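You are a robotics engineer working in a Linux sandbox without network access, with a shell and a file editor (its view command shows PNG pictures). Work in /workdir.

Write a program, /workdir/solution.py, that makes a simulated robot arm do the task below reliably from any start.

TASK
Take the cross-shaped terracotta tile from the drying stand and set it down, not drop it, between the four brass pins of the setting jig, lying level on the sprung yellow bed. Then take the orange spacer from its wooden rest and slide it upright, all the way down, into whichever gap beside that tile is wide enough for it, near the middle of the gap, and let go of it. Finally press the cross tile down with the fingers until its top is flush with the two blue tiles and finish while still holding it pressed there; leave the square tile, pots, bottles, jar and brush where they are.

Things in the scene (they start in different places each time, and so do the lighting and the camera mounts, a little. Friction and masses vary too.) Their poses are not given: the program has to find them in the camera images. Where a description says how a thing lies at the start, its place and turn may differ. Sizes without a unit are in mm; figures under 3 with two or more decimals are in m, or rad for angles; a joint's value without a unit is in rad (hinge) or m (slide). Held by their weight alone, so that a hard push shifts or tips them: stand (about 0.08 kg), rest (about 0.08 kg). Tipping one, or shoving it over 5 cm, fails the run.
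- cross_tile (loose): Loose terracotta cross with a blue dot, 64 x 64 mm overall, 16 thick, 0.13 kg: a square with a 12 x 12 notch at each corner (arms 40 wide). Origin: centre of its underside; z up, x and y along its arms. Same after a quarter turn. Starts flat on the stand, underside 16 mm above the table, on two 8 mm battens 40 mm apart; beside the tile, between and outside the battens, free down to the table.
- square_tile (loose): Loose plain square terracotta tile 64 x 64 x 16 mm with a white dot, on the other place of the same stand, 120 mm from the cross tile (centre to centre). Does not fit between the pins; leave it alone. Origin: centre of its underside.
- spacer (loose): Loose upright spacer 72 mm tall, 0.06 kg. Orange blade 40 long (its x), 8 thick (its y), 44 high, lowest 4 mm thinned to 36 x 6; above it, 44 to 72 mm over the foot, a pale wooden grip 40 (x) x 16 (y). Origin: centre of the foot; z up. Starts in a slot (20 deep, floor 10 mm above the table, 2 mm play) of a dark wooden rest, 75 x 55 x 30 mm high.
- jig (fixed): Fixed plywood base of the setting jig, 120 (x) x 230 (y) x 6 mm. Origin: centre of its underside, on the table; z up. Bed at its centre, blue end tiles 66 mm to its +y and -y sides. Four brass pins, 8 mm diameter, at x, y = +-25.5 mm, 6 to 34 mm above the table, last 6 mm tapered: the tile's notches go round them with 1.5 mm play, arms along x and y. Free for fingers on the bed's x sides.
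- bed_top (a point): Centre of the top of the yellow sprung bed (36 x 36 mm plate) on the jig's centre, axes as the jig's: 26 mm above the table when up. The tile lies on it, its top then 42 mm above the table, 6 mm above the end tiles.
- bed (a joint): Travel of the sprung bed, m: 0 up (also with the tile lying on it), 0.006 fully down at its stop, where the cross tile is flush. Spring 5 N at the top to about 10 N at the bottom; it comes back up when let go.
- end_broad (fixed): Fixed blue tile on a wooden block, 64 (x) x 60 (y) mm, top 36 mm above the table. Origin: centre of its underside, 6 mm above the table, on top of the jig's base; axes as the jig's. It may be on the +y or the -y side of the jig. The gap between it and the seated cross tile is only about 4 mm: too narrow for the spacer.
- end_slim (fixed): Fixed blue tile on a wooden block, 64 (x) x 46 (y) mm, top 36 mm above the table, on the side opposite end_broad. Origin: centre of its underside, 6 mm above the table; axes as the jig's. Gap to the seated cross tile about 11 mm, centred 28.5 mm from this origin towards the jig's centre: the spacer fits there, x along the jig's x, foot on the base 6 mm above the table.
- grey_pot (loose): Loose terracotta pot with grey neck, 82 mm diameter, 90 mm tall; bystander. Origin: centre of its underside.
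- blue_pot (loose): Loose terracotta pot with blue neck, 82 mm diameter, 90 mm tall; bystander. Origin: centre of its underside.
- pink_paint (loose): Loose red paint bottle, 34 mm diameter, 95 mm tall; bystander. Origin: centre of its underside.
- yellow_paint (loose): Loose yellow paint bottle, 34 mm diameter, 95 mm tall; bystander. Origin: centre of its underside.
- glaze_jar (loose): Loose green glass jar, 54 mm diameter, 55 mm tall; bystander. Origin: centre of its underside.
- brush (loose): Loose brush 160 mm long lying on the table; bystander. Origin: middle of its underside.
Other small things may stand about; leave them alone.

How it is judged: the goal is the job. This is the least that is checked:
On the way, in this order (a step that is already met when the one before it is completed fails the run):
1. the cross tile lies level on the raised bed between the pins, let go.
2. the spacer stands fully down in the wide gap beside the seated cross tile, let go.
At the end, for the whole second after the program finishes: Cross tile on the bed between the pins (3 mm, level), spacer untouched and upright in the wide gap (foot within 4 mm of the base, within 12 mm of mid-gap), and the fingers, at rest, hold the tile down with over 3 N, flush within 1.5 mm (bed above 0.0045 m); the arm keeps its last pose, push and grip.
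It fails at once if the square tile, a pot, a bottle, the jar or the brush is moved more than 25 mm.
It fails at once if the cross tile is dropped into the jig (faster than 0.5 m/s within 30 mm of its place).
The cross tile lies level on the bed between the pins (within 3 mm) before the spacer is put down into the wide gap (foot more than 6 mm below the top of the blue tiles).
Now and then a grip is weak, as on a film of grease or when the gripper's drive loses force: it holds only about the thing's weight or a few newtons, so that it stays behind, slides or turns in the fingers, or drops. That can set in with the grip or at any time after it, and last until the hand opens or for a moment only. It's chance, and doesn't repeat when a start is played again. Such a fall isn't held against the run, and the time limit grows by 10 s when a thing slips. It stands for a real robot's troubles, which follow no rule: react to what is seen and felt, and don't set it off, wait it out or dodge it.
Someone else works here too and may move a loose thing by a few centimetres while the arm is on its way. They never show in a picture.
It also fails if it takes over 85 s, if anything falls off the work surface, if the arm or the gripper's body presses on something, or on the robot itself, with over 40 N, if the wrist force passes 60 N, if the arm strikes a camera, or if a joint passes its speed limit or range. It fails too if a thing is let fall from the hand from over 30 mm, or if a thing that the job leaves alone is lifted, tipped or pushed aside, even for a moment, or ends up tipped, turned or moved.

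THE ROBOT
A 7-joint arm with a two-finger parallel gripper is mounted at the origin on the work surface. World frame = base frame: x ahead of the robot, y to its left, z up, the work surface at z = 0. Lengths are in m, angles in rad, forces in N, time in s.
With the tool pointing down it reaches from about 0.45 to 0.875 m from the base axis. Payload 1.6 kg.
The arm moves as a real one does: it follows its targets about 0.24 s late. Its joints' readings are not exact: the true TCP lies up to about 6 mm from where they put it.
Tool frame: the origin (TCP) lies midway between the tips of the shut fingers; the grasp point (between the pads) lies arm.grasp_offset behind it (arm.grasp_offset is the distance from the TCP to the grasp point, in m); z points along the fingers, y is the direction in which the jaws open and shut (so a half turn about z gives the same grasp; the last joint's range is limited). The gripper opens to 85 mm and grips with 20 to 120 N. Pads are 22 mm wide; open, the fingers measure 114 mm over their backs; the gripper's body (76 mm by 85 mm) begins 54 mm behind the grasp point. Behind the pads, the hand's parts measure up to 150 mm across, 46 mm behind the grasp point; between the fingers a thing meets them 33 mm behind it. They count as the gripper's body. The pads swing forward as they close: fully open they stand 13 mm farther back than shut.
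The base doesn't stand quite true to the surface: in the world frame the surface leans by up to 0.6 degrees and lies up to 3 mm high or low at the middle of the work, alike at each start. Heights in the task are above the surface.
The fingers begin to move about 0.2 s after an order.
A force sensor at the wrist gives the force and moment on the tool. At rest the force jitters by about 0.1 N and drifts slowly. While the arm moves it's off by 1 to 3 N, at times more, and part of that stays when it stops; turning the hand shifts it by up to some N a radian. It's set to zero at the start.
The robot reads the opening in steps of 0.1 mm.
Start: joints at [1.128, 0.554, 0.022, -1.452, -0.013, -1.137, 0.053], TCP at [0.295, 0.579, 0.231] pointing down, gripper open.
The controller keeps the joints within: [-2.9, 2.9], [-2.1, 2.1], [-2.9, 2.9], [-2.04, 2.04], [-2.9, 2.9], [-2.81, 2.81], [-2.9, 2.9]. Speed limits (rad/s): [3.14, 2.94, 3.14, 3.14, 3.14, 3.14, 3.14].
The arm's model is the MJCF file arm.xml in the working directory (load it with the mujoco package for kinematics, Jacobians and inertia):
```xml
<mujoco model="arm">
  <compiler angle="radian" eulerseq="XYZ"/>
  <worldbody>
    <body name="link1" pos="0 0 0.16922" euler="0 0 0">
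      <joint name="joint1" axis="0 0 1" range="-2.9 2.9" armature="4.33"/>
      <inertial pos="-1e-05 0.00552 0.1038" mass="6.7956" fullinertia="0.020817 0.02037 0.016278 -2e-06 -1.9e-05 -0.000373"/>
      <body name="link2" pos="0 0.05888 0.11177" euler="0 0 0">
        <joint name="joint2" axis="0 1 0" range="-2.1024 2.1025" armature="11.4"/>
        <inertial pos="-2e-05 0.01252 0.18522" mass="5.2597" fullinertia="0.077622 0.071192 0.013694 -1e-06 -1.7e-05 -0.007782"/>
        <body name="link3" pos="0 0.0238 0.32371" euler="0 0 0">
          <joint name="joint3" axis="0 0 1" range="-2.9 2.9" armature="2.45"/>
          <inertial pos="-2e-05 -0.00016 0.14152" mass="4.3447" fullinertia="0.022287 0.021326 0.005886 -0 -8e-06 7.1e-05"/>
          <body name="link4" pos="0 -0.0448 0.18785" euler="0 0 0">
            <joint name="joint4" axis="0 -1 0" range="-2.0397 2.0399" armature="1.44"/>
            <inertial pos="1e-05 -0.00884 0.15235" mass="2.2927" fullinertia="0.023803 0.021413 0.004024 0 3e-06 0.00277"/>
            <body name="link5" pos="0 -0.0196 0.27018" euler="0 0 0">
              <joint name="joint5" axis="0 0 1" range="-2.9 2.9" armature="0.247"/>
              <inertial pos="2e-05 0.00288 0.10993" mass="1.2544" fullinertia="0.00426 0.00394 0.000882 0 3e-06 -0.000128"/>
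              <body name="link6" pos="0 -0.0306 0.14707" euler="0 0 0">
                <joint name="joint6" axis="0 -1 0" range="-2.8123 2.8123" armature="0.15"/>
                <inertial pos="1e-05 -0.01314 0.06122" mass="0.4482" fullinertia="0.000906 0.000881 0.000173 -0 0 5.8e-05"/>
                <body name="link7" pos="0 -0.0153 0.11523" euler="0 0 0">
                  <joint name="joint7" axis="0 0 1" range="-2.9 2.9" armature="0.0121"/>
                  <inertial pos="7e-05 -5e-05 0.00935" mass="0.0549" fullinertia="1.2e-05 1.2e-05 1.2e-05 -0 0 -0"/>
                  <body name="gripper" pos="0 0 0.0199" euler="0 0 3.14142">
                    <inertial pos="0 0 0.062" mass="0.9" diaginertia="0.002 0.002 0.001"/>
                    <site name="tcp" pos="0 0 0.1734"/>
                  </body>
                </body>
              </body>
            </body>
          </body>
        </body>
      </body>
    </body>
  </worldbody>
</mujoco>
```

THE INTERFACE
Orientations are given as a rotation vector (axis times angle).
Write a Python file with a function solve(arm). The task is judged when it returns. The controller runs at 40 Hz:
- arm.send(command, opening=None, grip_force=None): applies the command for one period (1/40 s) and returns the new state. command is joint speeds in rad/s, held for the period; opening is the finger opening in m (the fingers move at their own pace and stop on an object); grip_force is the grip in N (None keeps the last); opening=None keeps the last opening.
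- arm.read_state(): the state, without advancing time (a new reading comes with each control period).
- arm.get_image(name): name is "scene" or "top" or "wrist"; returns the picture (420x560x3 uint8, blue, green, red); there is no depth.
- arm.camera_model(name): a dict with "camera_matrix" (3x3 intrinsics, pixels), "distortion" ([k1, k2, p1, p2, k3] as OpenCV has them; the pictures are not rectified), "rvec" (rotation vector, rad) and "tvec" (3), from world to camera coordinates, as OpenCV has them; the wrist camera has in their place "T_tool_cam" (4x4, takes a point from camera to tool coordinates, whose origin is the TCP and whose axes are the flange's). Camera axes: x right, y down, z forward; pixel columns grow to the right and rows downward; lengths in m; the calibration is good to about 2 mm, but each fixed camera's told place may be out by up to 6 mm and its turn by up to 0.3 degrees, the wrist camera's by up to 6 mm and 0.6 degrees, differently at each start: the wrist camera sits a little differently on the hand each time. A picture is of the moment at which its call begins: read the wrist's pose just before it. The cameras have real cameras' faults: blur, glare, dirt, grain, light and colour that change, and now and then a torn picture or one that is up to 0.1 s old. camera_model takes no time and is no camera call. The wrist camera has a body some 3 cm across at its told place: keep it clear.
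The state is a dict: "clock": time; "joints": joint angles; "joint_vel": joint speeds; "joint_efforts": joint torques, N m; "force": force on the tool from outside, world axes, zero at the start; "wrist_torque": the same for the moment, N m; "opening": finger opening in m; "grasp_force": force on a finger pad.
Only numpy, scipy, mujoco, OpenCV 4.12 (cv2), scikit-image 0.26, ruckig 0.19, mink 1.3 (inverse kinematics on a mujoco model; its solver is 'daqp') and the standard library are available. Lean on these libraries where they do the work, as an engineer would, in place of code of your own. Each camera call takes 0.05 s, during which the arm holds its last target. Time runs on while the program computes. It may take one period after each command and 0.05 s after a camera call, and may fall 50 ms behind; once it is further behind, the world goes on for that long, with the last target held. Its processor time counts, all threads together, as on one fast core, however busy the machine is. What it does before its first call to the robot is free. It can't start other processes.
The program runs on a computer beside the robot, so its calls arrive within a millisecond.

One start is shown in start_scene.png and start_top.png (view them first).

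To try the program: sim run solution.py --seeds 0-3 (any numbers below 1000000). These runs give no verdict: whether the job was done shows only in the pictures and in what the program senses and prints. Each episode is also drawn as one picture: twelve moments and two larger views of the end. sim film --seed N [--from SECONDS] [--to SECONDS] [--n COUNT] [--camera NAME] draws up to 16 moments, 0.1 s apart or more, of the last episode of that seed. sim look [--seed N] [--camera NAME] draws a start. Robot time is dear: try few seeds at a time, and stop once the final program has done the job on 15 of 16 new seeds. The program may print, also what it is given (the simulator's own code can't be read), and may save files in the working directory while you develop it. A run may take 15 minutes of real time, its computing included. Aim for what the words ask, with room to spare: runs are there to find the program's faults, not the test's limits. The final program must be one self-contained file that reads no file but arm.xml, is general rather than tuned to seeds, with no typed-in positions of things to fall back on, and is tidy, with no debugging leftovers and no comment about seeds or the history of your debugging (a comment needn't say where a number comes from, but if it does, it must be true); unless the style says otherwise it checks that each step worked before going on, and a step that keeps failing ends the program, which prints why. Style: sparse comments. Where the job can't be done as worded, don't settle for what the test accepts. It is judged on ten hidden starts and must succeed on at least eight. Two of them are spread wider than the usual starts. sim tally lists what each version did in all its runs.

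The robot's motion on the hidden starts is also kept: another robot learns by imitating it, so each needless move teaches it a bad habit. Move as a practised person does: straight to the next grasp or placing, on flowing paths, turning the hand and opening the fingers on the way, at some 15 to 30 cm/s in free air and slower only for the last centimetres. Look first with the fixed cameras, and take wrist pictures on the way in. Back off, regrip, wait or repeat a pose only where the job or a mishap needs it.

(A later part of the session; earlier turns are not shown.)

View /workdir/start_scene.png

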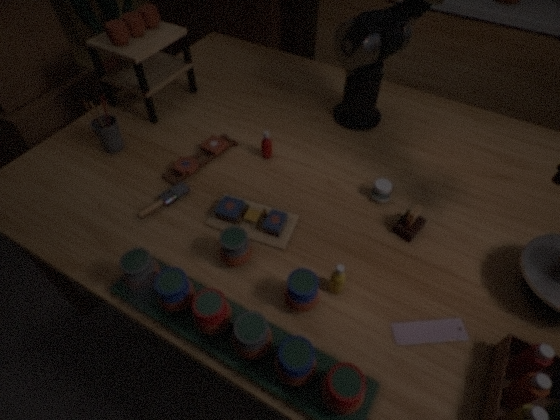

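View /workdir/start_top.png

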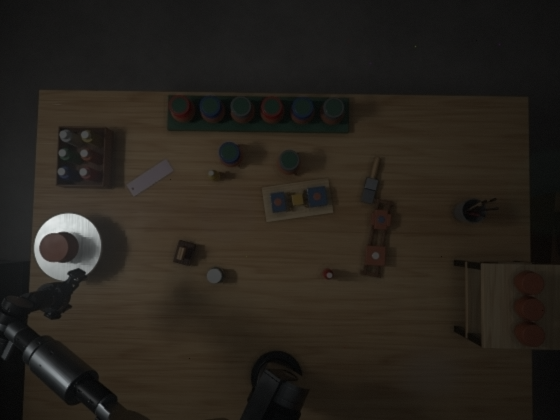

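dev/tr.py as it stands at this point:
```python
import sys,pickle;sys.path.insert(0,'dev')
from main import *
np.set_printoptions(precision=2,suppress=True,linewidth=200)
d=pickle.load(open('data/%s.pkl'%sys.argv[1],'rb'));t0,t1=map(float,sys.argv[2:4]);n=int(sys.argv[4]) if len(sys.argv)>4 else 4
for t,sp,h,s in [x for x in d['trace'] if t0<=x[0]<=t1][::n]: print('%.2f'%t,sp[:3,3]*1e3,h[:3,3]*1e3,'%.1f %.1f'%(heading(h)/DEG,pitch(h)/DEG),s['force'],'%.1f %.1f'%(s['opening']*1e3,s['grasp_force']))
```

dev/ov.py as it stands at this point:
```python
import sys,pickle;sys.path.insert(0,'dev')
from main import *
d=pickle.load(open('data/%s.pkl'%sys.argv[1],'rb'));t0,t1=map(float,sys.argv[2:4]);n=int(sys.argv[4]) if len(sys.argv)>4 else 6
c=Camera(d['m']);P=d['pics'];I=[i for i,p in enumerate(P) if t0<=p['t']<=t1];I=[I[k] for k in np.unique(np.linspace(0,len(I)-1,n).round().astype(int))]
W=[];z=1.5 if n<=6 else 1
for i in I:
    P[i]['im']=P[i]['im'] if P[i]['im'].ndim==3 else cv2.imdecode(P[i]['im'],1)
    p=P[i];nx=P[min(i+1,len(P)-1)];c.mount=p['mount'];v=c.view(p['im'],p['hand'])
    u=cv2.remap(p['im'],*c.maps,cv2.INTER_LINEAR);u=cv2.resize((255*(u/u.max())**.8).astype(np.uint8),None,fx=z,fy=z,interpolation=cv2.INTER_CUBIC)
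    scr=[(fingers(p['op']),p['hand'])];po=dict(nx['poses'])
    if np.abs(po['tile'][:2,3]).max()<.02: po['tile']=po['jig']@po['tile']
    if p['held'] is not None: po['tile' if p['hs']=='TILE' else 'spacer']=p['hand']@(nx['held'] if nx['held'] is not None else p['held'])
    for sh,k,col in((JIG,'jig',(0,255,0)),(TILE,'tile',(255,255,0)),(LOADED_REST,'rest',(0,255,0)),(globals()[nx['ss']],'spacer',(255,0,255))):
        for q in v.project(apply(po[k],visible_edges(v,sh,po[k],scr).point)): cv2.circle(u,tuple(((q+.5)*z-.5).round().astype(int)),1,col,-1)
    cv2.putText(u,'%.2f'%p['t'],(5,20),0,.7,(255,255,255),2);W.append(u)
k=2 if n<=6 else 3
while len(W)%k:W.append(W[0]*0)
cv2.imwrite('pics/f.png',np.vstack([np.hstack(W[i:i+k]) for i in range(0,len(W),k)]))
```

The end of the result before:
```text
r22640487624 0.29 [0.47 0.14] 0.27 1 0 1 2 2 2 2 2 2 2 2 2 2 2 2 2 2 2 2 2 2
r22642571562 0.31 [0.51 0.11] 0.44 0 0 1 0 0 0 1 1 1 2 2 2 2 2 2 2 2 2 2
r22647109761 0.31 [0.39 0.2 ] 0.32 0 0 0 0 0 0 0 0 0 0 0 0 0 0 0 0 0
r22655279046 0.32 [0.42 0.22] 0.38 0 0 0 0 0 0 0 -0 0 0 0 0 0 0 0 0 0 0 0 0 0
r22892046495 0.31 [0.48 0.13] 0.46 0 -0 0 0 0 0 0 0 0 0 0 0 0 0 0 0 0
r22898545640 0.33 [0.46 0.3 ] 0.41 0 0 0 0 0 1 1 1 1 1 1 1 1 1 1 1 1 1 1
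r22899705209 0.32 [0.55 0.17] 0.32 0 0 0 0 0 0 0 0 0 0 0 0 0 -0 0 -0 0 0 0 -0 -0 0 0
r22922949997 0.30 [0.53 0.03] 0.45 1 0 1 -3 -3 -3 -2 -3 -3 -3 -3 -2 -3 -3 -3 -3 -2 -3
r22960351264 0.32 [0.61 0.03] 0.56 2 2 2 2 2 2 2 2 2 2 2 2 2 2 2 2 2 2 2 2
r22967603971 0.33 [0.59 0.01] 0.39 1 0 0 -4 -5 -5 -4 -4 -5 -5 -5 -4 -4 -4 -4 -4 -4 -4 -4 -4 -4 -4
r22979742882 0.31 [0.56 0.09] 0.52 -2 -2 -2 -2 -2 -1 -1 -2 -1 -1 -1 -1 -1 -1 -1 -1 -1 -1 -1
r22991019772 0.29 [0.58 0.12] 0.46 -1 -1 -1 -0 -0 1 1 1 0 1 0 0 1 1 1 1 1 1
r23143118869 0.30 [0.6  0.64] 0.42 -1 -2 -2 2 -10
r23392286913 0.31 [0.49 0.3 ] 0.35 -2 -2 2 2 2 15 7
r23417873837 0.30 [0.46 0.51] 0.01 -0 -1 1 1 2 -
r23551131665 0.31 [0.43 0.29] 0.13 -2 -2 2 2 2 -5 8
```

```bash
cd /workdir && (cat dev/main.py dev/hooks.py dev/drop.py; echo "WHAT='spacer'; WHEN=lambda j,t: t>1.5") > dev/rund.py && sim run dev/rund.py --seeds 20-21 2>&1 | cut -c1-170; (cat dev/main.py dev/hooks.py dev/drop.py; echo "WHAT='tile'; WHEN=lambda j,t: t>1.2") > dev/rund.py && sim run dev/rund.py --seeds 22-23 2>&1 | cut -c1-170
```

```text
seed 20: ran (56.29 s, 1.59 s of it while the program computed)
  peaks (forces smoothed over 0.04 s; joint_speed as a share of its limit): {'wrist_N': 20.14, 'joint_speed': 0.58}
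  printed:
    16.1 s, trying to set the spacer: it slipped out of the fingers
    33.1 s: it caught on the way down
    34.7 s: it caught on the way down
    36.2 s: it caught on the way down
    36.7 s, trying to set the spacer: it will not go down
    38.1 s: it caught on the way down
    42.6 s, trying to set the spacer: the spacer does not stand on the base in the middle of the gap
    done: the tile is held flush
    r23876935715
     10.25 touch -0.287 [-0.56  0.28  4.58]
     10.70 inspect [  0.3   -0.42  26.05  -0.04   0.41 -90.16]
     15.65 DROP [530.01  57.78 168.62   0.04  -0.06   1.46]
     16.15 MISHAP it slipped out of the fingers
     17.20 search LOADED_REST 0.137 [ 640.47 -173.61   -0.53    0.      0.     10.  ]
     17.20 search SPACER_EDGEWISE 0.424 0.477 [512.84 -46.21  14.43  -0.13  86.87 -87.91]
     17.20 search SPACER_EDGEWISE 0.442 0.716 [ 524.67  -41.14   44.94 -177.4    87.56   92.44]
     25.23 touch -0.206 [-0.26  0.15  3.  ]
     33.12 touch 23.116 [-0.2  -1.31 12.33]
     34.73 touch 25.021 [ 0.58 -2.01 12.57]
     36.23 touch 23.298 [-0.5   2.67 10.46]
     36.67 MISHAP it will not go down
     38.08 touch 25.901 [ 0.75 -2.16 12.31]
     42.23 touch -3.424 [-0.37 -0.52  3.46]
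     42.58 inspect [ -0.2   37.63   2.53  -0.08  -0.15 -89.95] [np.float64(0.0185), np.float64(0.0185)]
     42.58 MISHAP the spacer does not stand on the base in the middle of the gap
     44.85 search LOADED_REST 0.116 [ 518.98 -117.06   -1.16    0.      0.     90.  ]
     44.85 search LOADED_GAP 0.604 [ 521.27  -56.94   -1.16    0.      0.   -177.77]
     51.46 touch -2.241 [-1.31  0.36  7.62]
     51.81 inspect [ -0.04  37.48   3.6   -0.    -0.05 179.95] [np.float64(0.001), np.float64(0.0005)]
     53.98 touch -0.201 2.810
     54.73 pressing 18.421 6.131
seed 21: ran (50.05 s, 1.45 s of it while the program computed)
  peaks (forces smoothed over 0.04 s; joint_speed as a share of its limit): {'wrist_N': 21.04, 'joint_speed': 0.48}
  printed:
    16.8 s, trying to set the spacer: it slipped out of the fingers
    36.7 s, trying to set the spacer: the spacer does not stand on the base in the middle of the gap
    done: the tile is held flush
    r23841067168
     10.15 touch 0.066 [-0.73  0.35  4.95]
     10.60 inspect [ -0.02   0.47  25.13  -0.36   0.07 -89.89]
     16.27 DROP [562.71 233.25 167.73  -0.04   0.06  -9.5 ]
     16.75 MISHAP it slipped out of the fingers
     18.23 search LOADED_REST 0.128 [522.4   13.52   0.04   0.     0.    80.  ]
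     18.23 search SPACER_EDGEWISE 0.589 0.455 [ 579.7   129.39    4.83 -175.02   88.5    95.94]
     18.23 search SPACER_EDGEWISE 0.568 0.403 [585.54  85.62  10.5   -3.13  89.44  90.8 ]
     18.23 search SPACER_EDGEWISE 0.418 0.551 [586.25 121.09  51.2  179.5   89.1   90.15]
     26.58 touch 1.160 [-0.35  0.96  6.14]
     36.71 inspect [ -0.06  37.16   1.03  -0.01  -0.04 -90.  ] [np.float64(0.0185), np.float64(0.0185)]
     36.71 MISHAP the spacer does not stand on the base in the middle of the gap
     38.91 search LOADED_REST 0.121 [ 477.95 -140.61    0.21    0.      0.    170.  ]
     38.91 search LOADED_GAP 0.583 [490.33 -85.93   0.21   0.     0.   168.96]
     45.27 touch -0.499 [-0.65  1.01 11.58]
     45.62 inspect [ -0.11  37.85   5.42   0.    -0.06 179.94] [np.float64(-0.0025), np.float64(0.0005)]
     47.74 touch 0.126 3.841
     48.49 pressing 20.576 6.160
seed 20 drawn, picture: /workdir/pics/film_46_20.png
seed 21 drawn, picture: /workdir/pics/film_46_21.png
2 run
seed 22: ran (52.98 s, 2.17 s of it while the program computed)
  peaks (forces smoothed over 0.04 s; joint_speed as a share of its limit): {'wrist_N': 8.77, 'joint_speed': 0.37}
  printed:
    8.4 s, trying to seat the tile: it slipped out of the fingers
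    27.1 s, trying to set the spacer: the spacer does not stand on the base in the middle of the gap
    34.6 s, trying to set the spacer: the spacer does not stand on the base in the middle of the gap
    42.5 s, trying to set the spacer: the spacer does not stand on the base in the middle of the gap
    50.1 s, trying to set the spacer: the spacer does not stand on the base in the middle of the gap
    stopped: could not set the spacer in four tries
    r24025228995
      7.92 DROP [ 548.83 -286.1   121.02   -0.09   -0.1    30.1 ]
      8.40 MISHAP it slipped out of the fingers
      9.82 search TILE 0.908 0.992 [ 536.03 -191.31   -3.98    1.86    1.46   58.43]
     15.72 touch 0.063 [-0.63 -0.16  4.5 ]
     16.18 inspect [  0.13   0.88  25.14  -0.4    0.67 -89.92]
     27.07 inspect [ -0.04  37.23   1.05  -0.01  -0.06 179.94] [np.float64(-0.021), np.float64(-0.0135)]
     27.07 MISHAP the spacer does not stand on the base in the middle of the gap
     28.07 search LOADED_REST 0.351 [484.64 -14.79  -0.13   0.     0.    10.  ]
     28.07 search LOADED_GAP 0.628 [ 484.63  -15.06   -0.13    0.      0.   -174.73]
     34.60 inspect [ -0.06  37.15   1.08  -0.01  -0.06 179.91] [np.float64(-0.0105), np.float64(-0.019)]
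     34.60 MISHAP the spacer does not stand on the base in the middle of the gap
     35.52 search LOADED_REST 0.355 [484.79 -14.78  -0.05   0.     0.    10.  ]
     35.52 search LOADED_GAP 0.626 [ 482.27  -15.13   -0.05    0.      0.   -174.76]
     42.46 inspect [ -0.05  37.18   1.08  -0.01  -0.06 179.94] [np.float64(-0.0145), np.float64(-0.0225)]
     42.46 MISHAP the spacer does not stand on the base in the middle of the gap
     43.38 search LOADED_REST 0.351 [487.24 -14.79  -0.05   0.     0.     0.  ]
     43.38 search LOADED_GAP 0.616 [ 484.72  -15.11   -0.05    0.      0.   -174.78]
     50.10 inspect [ -0.06  37.2    1.09  -0.01  -0.06 179.94] [np.float64(-0.0155), np.float64(-0.022)]
     50.10 MISHAP the spacer does not stand on the base in the middle of the gap
     51.02 search LOADED_REST 0.352 [484.73 -14.82  -0.03   0.     0.    10.  ]
     51.02 search LOADED_GAP 0.624 [ 484.7   -15.13   -0.03    0.      0.   -174.8 ]
seed 23: ran (28.21 s, 0.41 s of it while the program computed)
  peaks (forces smoothed over 0.04 s; joint_speed as a share of its limit): {'wrist_N': 22.81, 'joint_speed': 0.58}
  printed:
    7.7 s, trying to seat the tile: it slipped out of the fingers
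    done: the tile is held flush
    r23953987135
      7.18 DROP [ 407.59 -186.59  119.98   -0.07   -0.19    7.69]
      7.66 MISHAP it slipped out of the fingers
      9.23 search TILE 0.868 0.973 [ 432.85 -105.96   -1.32    0.96    1.     34.16]
     15.26 touch 0.258 [-0.47 -0.03  3.1 ]
     15.71 inspect [ 0.03  0.14 26.35 -0.27 -0.24 89.97]
     23.63 touch -0.357 [-0.69  1.19 10.13]
     23.98 inspect [ 0.14 37.55  5.58  0.02 -0.04  0.06] [np.float64(0.0005), np.float64(0.0005)]
     26.08 touch 0.089 3.446
     26.83 pressing 21.448 6.069
seed 22 drawn, picture: /workdir/pics/film_48_22.png
seed 23 drawn, picture: /workdir/pics/film_48_23.png
2 run
```

```bash
cd /workdir && awk '$1>20 && $1<28' data/r24025228995.txt | grep -v "see TILE"| cut -c1-150; python dev/tr.py r24025228995 24.5 27.1 3; python dev/ov.py r24025228995 24 27.1 6
```

View /workdir/pics/f.png

```text
 20.35 gripped 0.016 25.698
 20.38 rise 0.969 0.391 -2.000
 20.38 see SPACER 0.654 [  0.19  -0.08 -47.17  -0.1    0.08   0.  ]
 20.75 rise 0.830 0.427 -1.500
 20.75 see SPACER 0.578 [  0.19  -0.18 -47.17  -0.05   0.09  -0.01]
 21.12 rise 0.541 0.378 -1.000
 21.12 see SPACER 0.816 [  0.19  -0.2  -47.16  -0.19   0.1   -0.01]
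 21.50 rise 0.674 0.112 -2.000
 21.50 see SPACER 0.700 [  0.22   0.12 -47.14  -0.11   0.02   0.01]
 21.88 rise 0.709 0.021 -2.000
 21.88 see SPACER 0.515 [ -0.25   0.1  -49.08   0.01  -0.42   0.03]
 22.25 rise 0.673 0.172 1.000
 22.25 see SPACER 0.647 [  0.14   0.08 -49.14  -0.04   0.27   0.01]
 22.62 rise 0.732 0.240 0.500
 22.62 see SPACER 0.473 [ -0.15   0.08 -49.1   -0.01  -0.37   0.01]
 22.80 rise 0.644 0.152 0.500
 22.80 see SPACER 0.469 [ -0.22  -0.07 -49.1   -0.03  -0.35  -0.01]
 22.80 match JIG 0.722 [ 481.41   22.67    0.01    0.      0.   -174.61]
 22.80 see JIG 1.000 [ 479.76   22.21   -0.87    0.      0.24 -174.55]
 22.98 rise 0.696 0.173 0.500
 22.98 see SPACER 0.646 [ -0.13   0.11 -49.1   -0.03  -0.38   0.01]
 22.98 see JIG 1.000 [ 479.96   22.35   -0.39   -0.11    0.35 -174.53]
 23.15 rise 0.687 0.181 0.500
 23.15 see SPACER 0.486 [ -0.17   0.13 -49.1    0.03  -0.47   0.01]
 23.15 see JIG 0.934 [ 478.67   19.97   -0.68   -0.11    0.28 -174.58]
 23.32 rise 0.698 0.187 0.500
 23.32 see SPACER 0.525 [ -0.19   0.1  -49.1    0.03  -0.39   0.01]
 23.32 see JIG 1.000 [ 479.16   21.97   -4.72   -0.17    0.2  -174.52]
 23.50 rise 0.707 0.148 0.500
 23.50 see SPACER 0.559 [ -0.2    0.09 -49.09  -0.02  -0.36   0.02]
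 23.50 see JIG 1.000 [ 479.2    22.54   -0.02   -0.21    0.07 -174.62]
 23.68 rise 0.644 0.181 0.500
 23.68 see SPACER 0.495 [ -0.21  -0.2  -49.1   -0.15  -0.35  -0.03]
 23.68 see JIG 0.986 [ 479.1    22.5     0.     -0.28    0.13 -174.64]
 23.85 rise 0.658 0.159 0.000
 23.85 see SPACER 0.428 [ -0.19  -0.1  -49.1   -0.11  -0.31  -0.02]
 23.85 see JIG 0.986 [ 479.03   22.51    0.     -0.39    0.06 -174.68]
 24.02 rise 0.667 0.155 0.000
 24.02 see SPACER 0.550 [  0.03  -0.26 -49.1   -0.14   0.09  -0.04]
 24.02 see JIG 0.942 [ 478.9    22.49   -1.24   -0.39    0.09 -174.71]
 24.20 rise 0.655 0.184 0.500
 24.20 see SPACER 0.391 [ -0.09  -0.33 -49.11   0.    -0.11  -0.05]
 24.20 see JIG 0.983 [ 478.94   22.48    0.07   -0.31    0.02 -174.7 ]
 24.38 rise 0.658 0.141 0.500
 24.38 see SPACER 0.465 [ -0.18  -0.33 -49.11  -0.08  -0.33  -0.06]
 24.38 see JIG 0.982 [ 478.89   22.5     0.01   -0.36    0.01 -174.72]
 24.55 rise 0.586 0.134 1.000
 24.55 see SPACER 0.518 [ -0.22  -0.38 -49.11  -0.02  -0.34  -0.05]
 24.55 see JIG 0.935 [ 478.8    22.5     0.01   -0.48   -0.05 -174.78]
 24.73 rise 0.594 0.115 0.500
 24.73 see SPACER 0.450 [ -0.23  -0.6  -49.1   -0.01  -0.34  -0.08]
 24.73 see JIG 0.933 [ 478.77   22.51   -0.03   -0.48   -0.03 -174.78]
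 24.90 rise 0.578 0.122 0.500
 24.90 see SPACER 0.256 [ -0.2   -0.18 -49.11  -0.01  -0.28  -0.04]
 24.90 see JIG 0.933 [ 478.74   22.54   -0.06   -0.51   -0.02 -174.79]
 25.07 rise 0.528 0.151 1.000
 25.07 see SPACER 0.357 [ -0.24  -0.78 -49.1    0.05  -0.31  -0.09]
 25.07 see JIG 0.960 [ 478.68   22.55   -0.12   -0.51   -0.01 -174.8 ]
 25.25 rise 0.540 0.128 0.500
 25.25 see SPACER 0.407 [ -0.23  -0.8  -49.11   0.03  -0.31  -0.1 ]
 25.25 see JIG 1.000 [ 478.62   22.45   -0.23   -0.14   -0.04 -174.64]
 25.43 rise 0.546 0.127 0.500
 25.43 see SPACER 0.334 [ -0.24  -0.77 -49.11   0.08  -0.31  -0.1 ]
 25.43 see JIG 1.000 [ 478.62   22.45   -0.21   -0.2    -0.02 -174.67]
 26.73 held [ -0.21  -0.49 -49.11  -0.02  -0.33  -0.07] jig [ 478.65   22.5    -0.13   -0.36   -0.02 -174.73]
 27.00 rise 0.308 0.077 -21.000
 27.07 rise 0.400 0.145 -13.500
 27.07 inspect [ -0.04  37.23   1.05  -0.01  -0.06 179.94] [np.float64(-0.021), np.float64(-0.0135)]
 27.07 MISHAP the spacer does not stand on the base in the middle of the gap
24.50 [482.2  -14.92  79.35] [483.02 -14.8   85.98] 5.3 -0.1 [-0.4   1.31 -0.55] 15.7 25.5
24.62 [482.16 -14.9   75.69] [482.97 -14.79  82.44] 5.3 -0.1 [-0.57  0.91 -0.56] 15.7 25.5
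24.70 [482.12 -14.79  73.67] [482.89 -14.77  80.24] 5.3 -0.1 [-0.58  1.24 -0.27] 15.7 25.5
24.82 [482.12 -14.78  70.37] [482.85 -14.71  76.64] 5.3 -0.1 [ 0.03  1.35 -0.19] 15.7 25.5
24.90 [482.1  -14.68  67.97] [482.8  -14.68  74.59] 5.3 -0.0 [-0.4   1.28 -0.23] 15.7 25.5
25.02 [482.05 -14.69  65.65] [482.79 -14.58  71.29] 5.3 -0.0 [-0.49  0.65 -0.05] 15.7 25.5
25.15 [482.05 -14.69  63.12] [482.77 -14.53  68.25] 5.3 -0.1 [-0.7   0.94 -0.07] 15.7 25.5
25.23 [482.   -14.66  61.87] [482.73 -14.53  66.54] 5.2 -0.0 [-0.56  1.11 -0.29] 15.7 25.5
25.35 [482.   -14.64  59.93] [482.71 -14.51  63.98] 5.2 -0.1 [-0.24  1.   -0.26] 15.7 25.5
25.43 [481.96 -14.49  58.74] [482.68 -14.51  62.64] 5.2 -0.0 [-0.5   1.27 -0.28] 15.7 25.5
25.55 [481.93 -14.44  57.57] [482.67 -14.43  60.69] 5.2 -0.1 [-0.02  1.85 -0.58] 15.7 25.5
25.62 [481.93 -14.44  56.86] [482.65 -14.37  59.68] 5.2 -0.1 [-0.67  0.89 -0.7 ] 15.7 25.5
25.70 [481.93 -14.43  56.19] [482.64 -14.32  58.76] 5.2 -0.1 [-0.34  0.59 -0.77] 15.7 25.5
25.77 [481.93 -14.43  55.59] [482.62 -14.39  57.96] 5.2 -0.1 [-0.29  1.13 -0.53] 15.7 25.5
25.85 [481.93 -14.39  54.99] [482.62 -14.47  57.24] 5.3 -0.1 [-0.19  1.35 -0.46] 15.7 25.5
25.93 [481.93 -14.34  54.39] [482.61 -14.46  56.55] 5.3 -0.1 [-0.34  0.64 -0.45] 15.7 25.5
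26.00 [481.92 -14.31  53.79] [482.62 -14.43  55.91] 5.3 -0.1 [-0.39  0.9  -0.59] 15.7 25.5
26.07 [481.92 -14.29  53.19] [482.61 -14.4   55.28] 5.3 -0.1 [-0.35  0.91 -0.57] 15.7 25.5
26.15 [481.92 -14.28  52.59] [482.61 -14.37  54.67] 5.3 -0.1 [-0.12  1.25 -0.22] 15.7 25.5
26.23 [481.92 -14.26  51.99] [482.6  -14.34  54.06] 5.3 -0.1 [-0.09  1.14 -0.17] 15.7 25.5
26.30 [481.92 -14.25  51.39] [482.6  -14.32  53.45] 5.3 -0.1 [ 0.    0.87 -0.37] 15.7 25.5
26.38 [481.92 -14.25  50.79] [482.6  -14.3   52.84] 5.3 -0.1 [-0.19  0.97 -0.43] 15.7 25.5
26.45 [481.93 -14.24  50.19] [482.6  -14.29  52.23] 5.3 -0.1 [-0.02  0.71 -0.59] 15.7 25.5
26.52 [481.93 -14.24  49.59] [482.59 -14.28  51.63] 5.3 -0.1 [-0.2   1.11 -0.47] 15.7 25.5
26.60 [481.93 -14.23  48.99] [482.59 -14.28  51.03] 5.3 -0.1 [-0.05  0.9  -0.26] 15.7 25.5
26.68 [481.93 -14.23  48.39] [482.6  -14.27  50.43] 5.3 -0.1 [-0.21  1.09 -0.24] 15.7 25.5
26.75 [481.93 -14.23  50.02] [482.6  -14.26  49.83] 5.3 -0.1 [ 0.18  0.96 -0.52] 15.7 25.5
26.82 [481.93 -14.23  50.02] [482.55 -14.28  49.3 ] 5.3 -0.0 [-0.08  0.65 -0.51] 15.7 25.5
26.90 [481.93 -14.23  50.02] [482.52 -14.29  49.24] 5.3 -0.0 [-0.23  1.2  -0.35] 15.7 25.5
26.98 [481.93 -14.23  50.02] [482.53 -14.29  49.25] 5.3 -0.0 [-0.28  0.95  0.55] 21.6 0.0
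```

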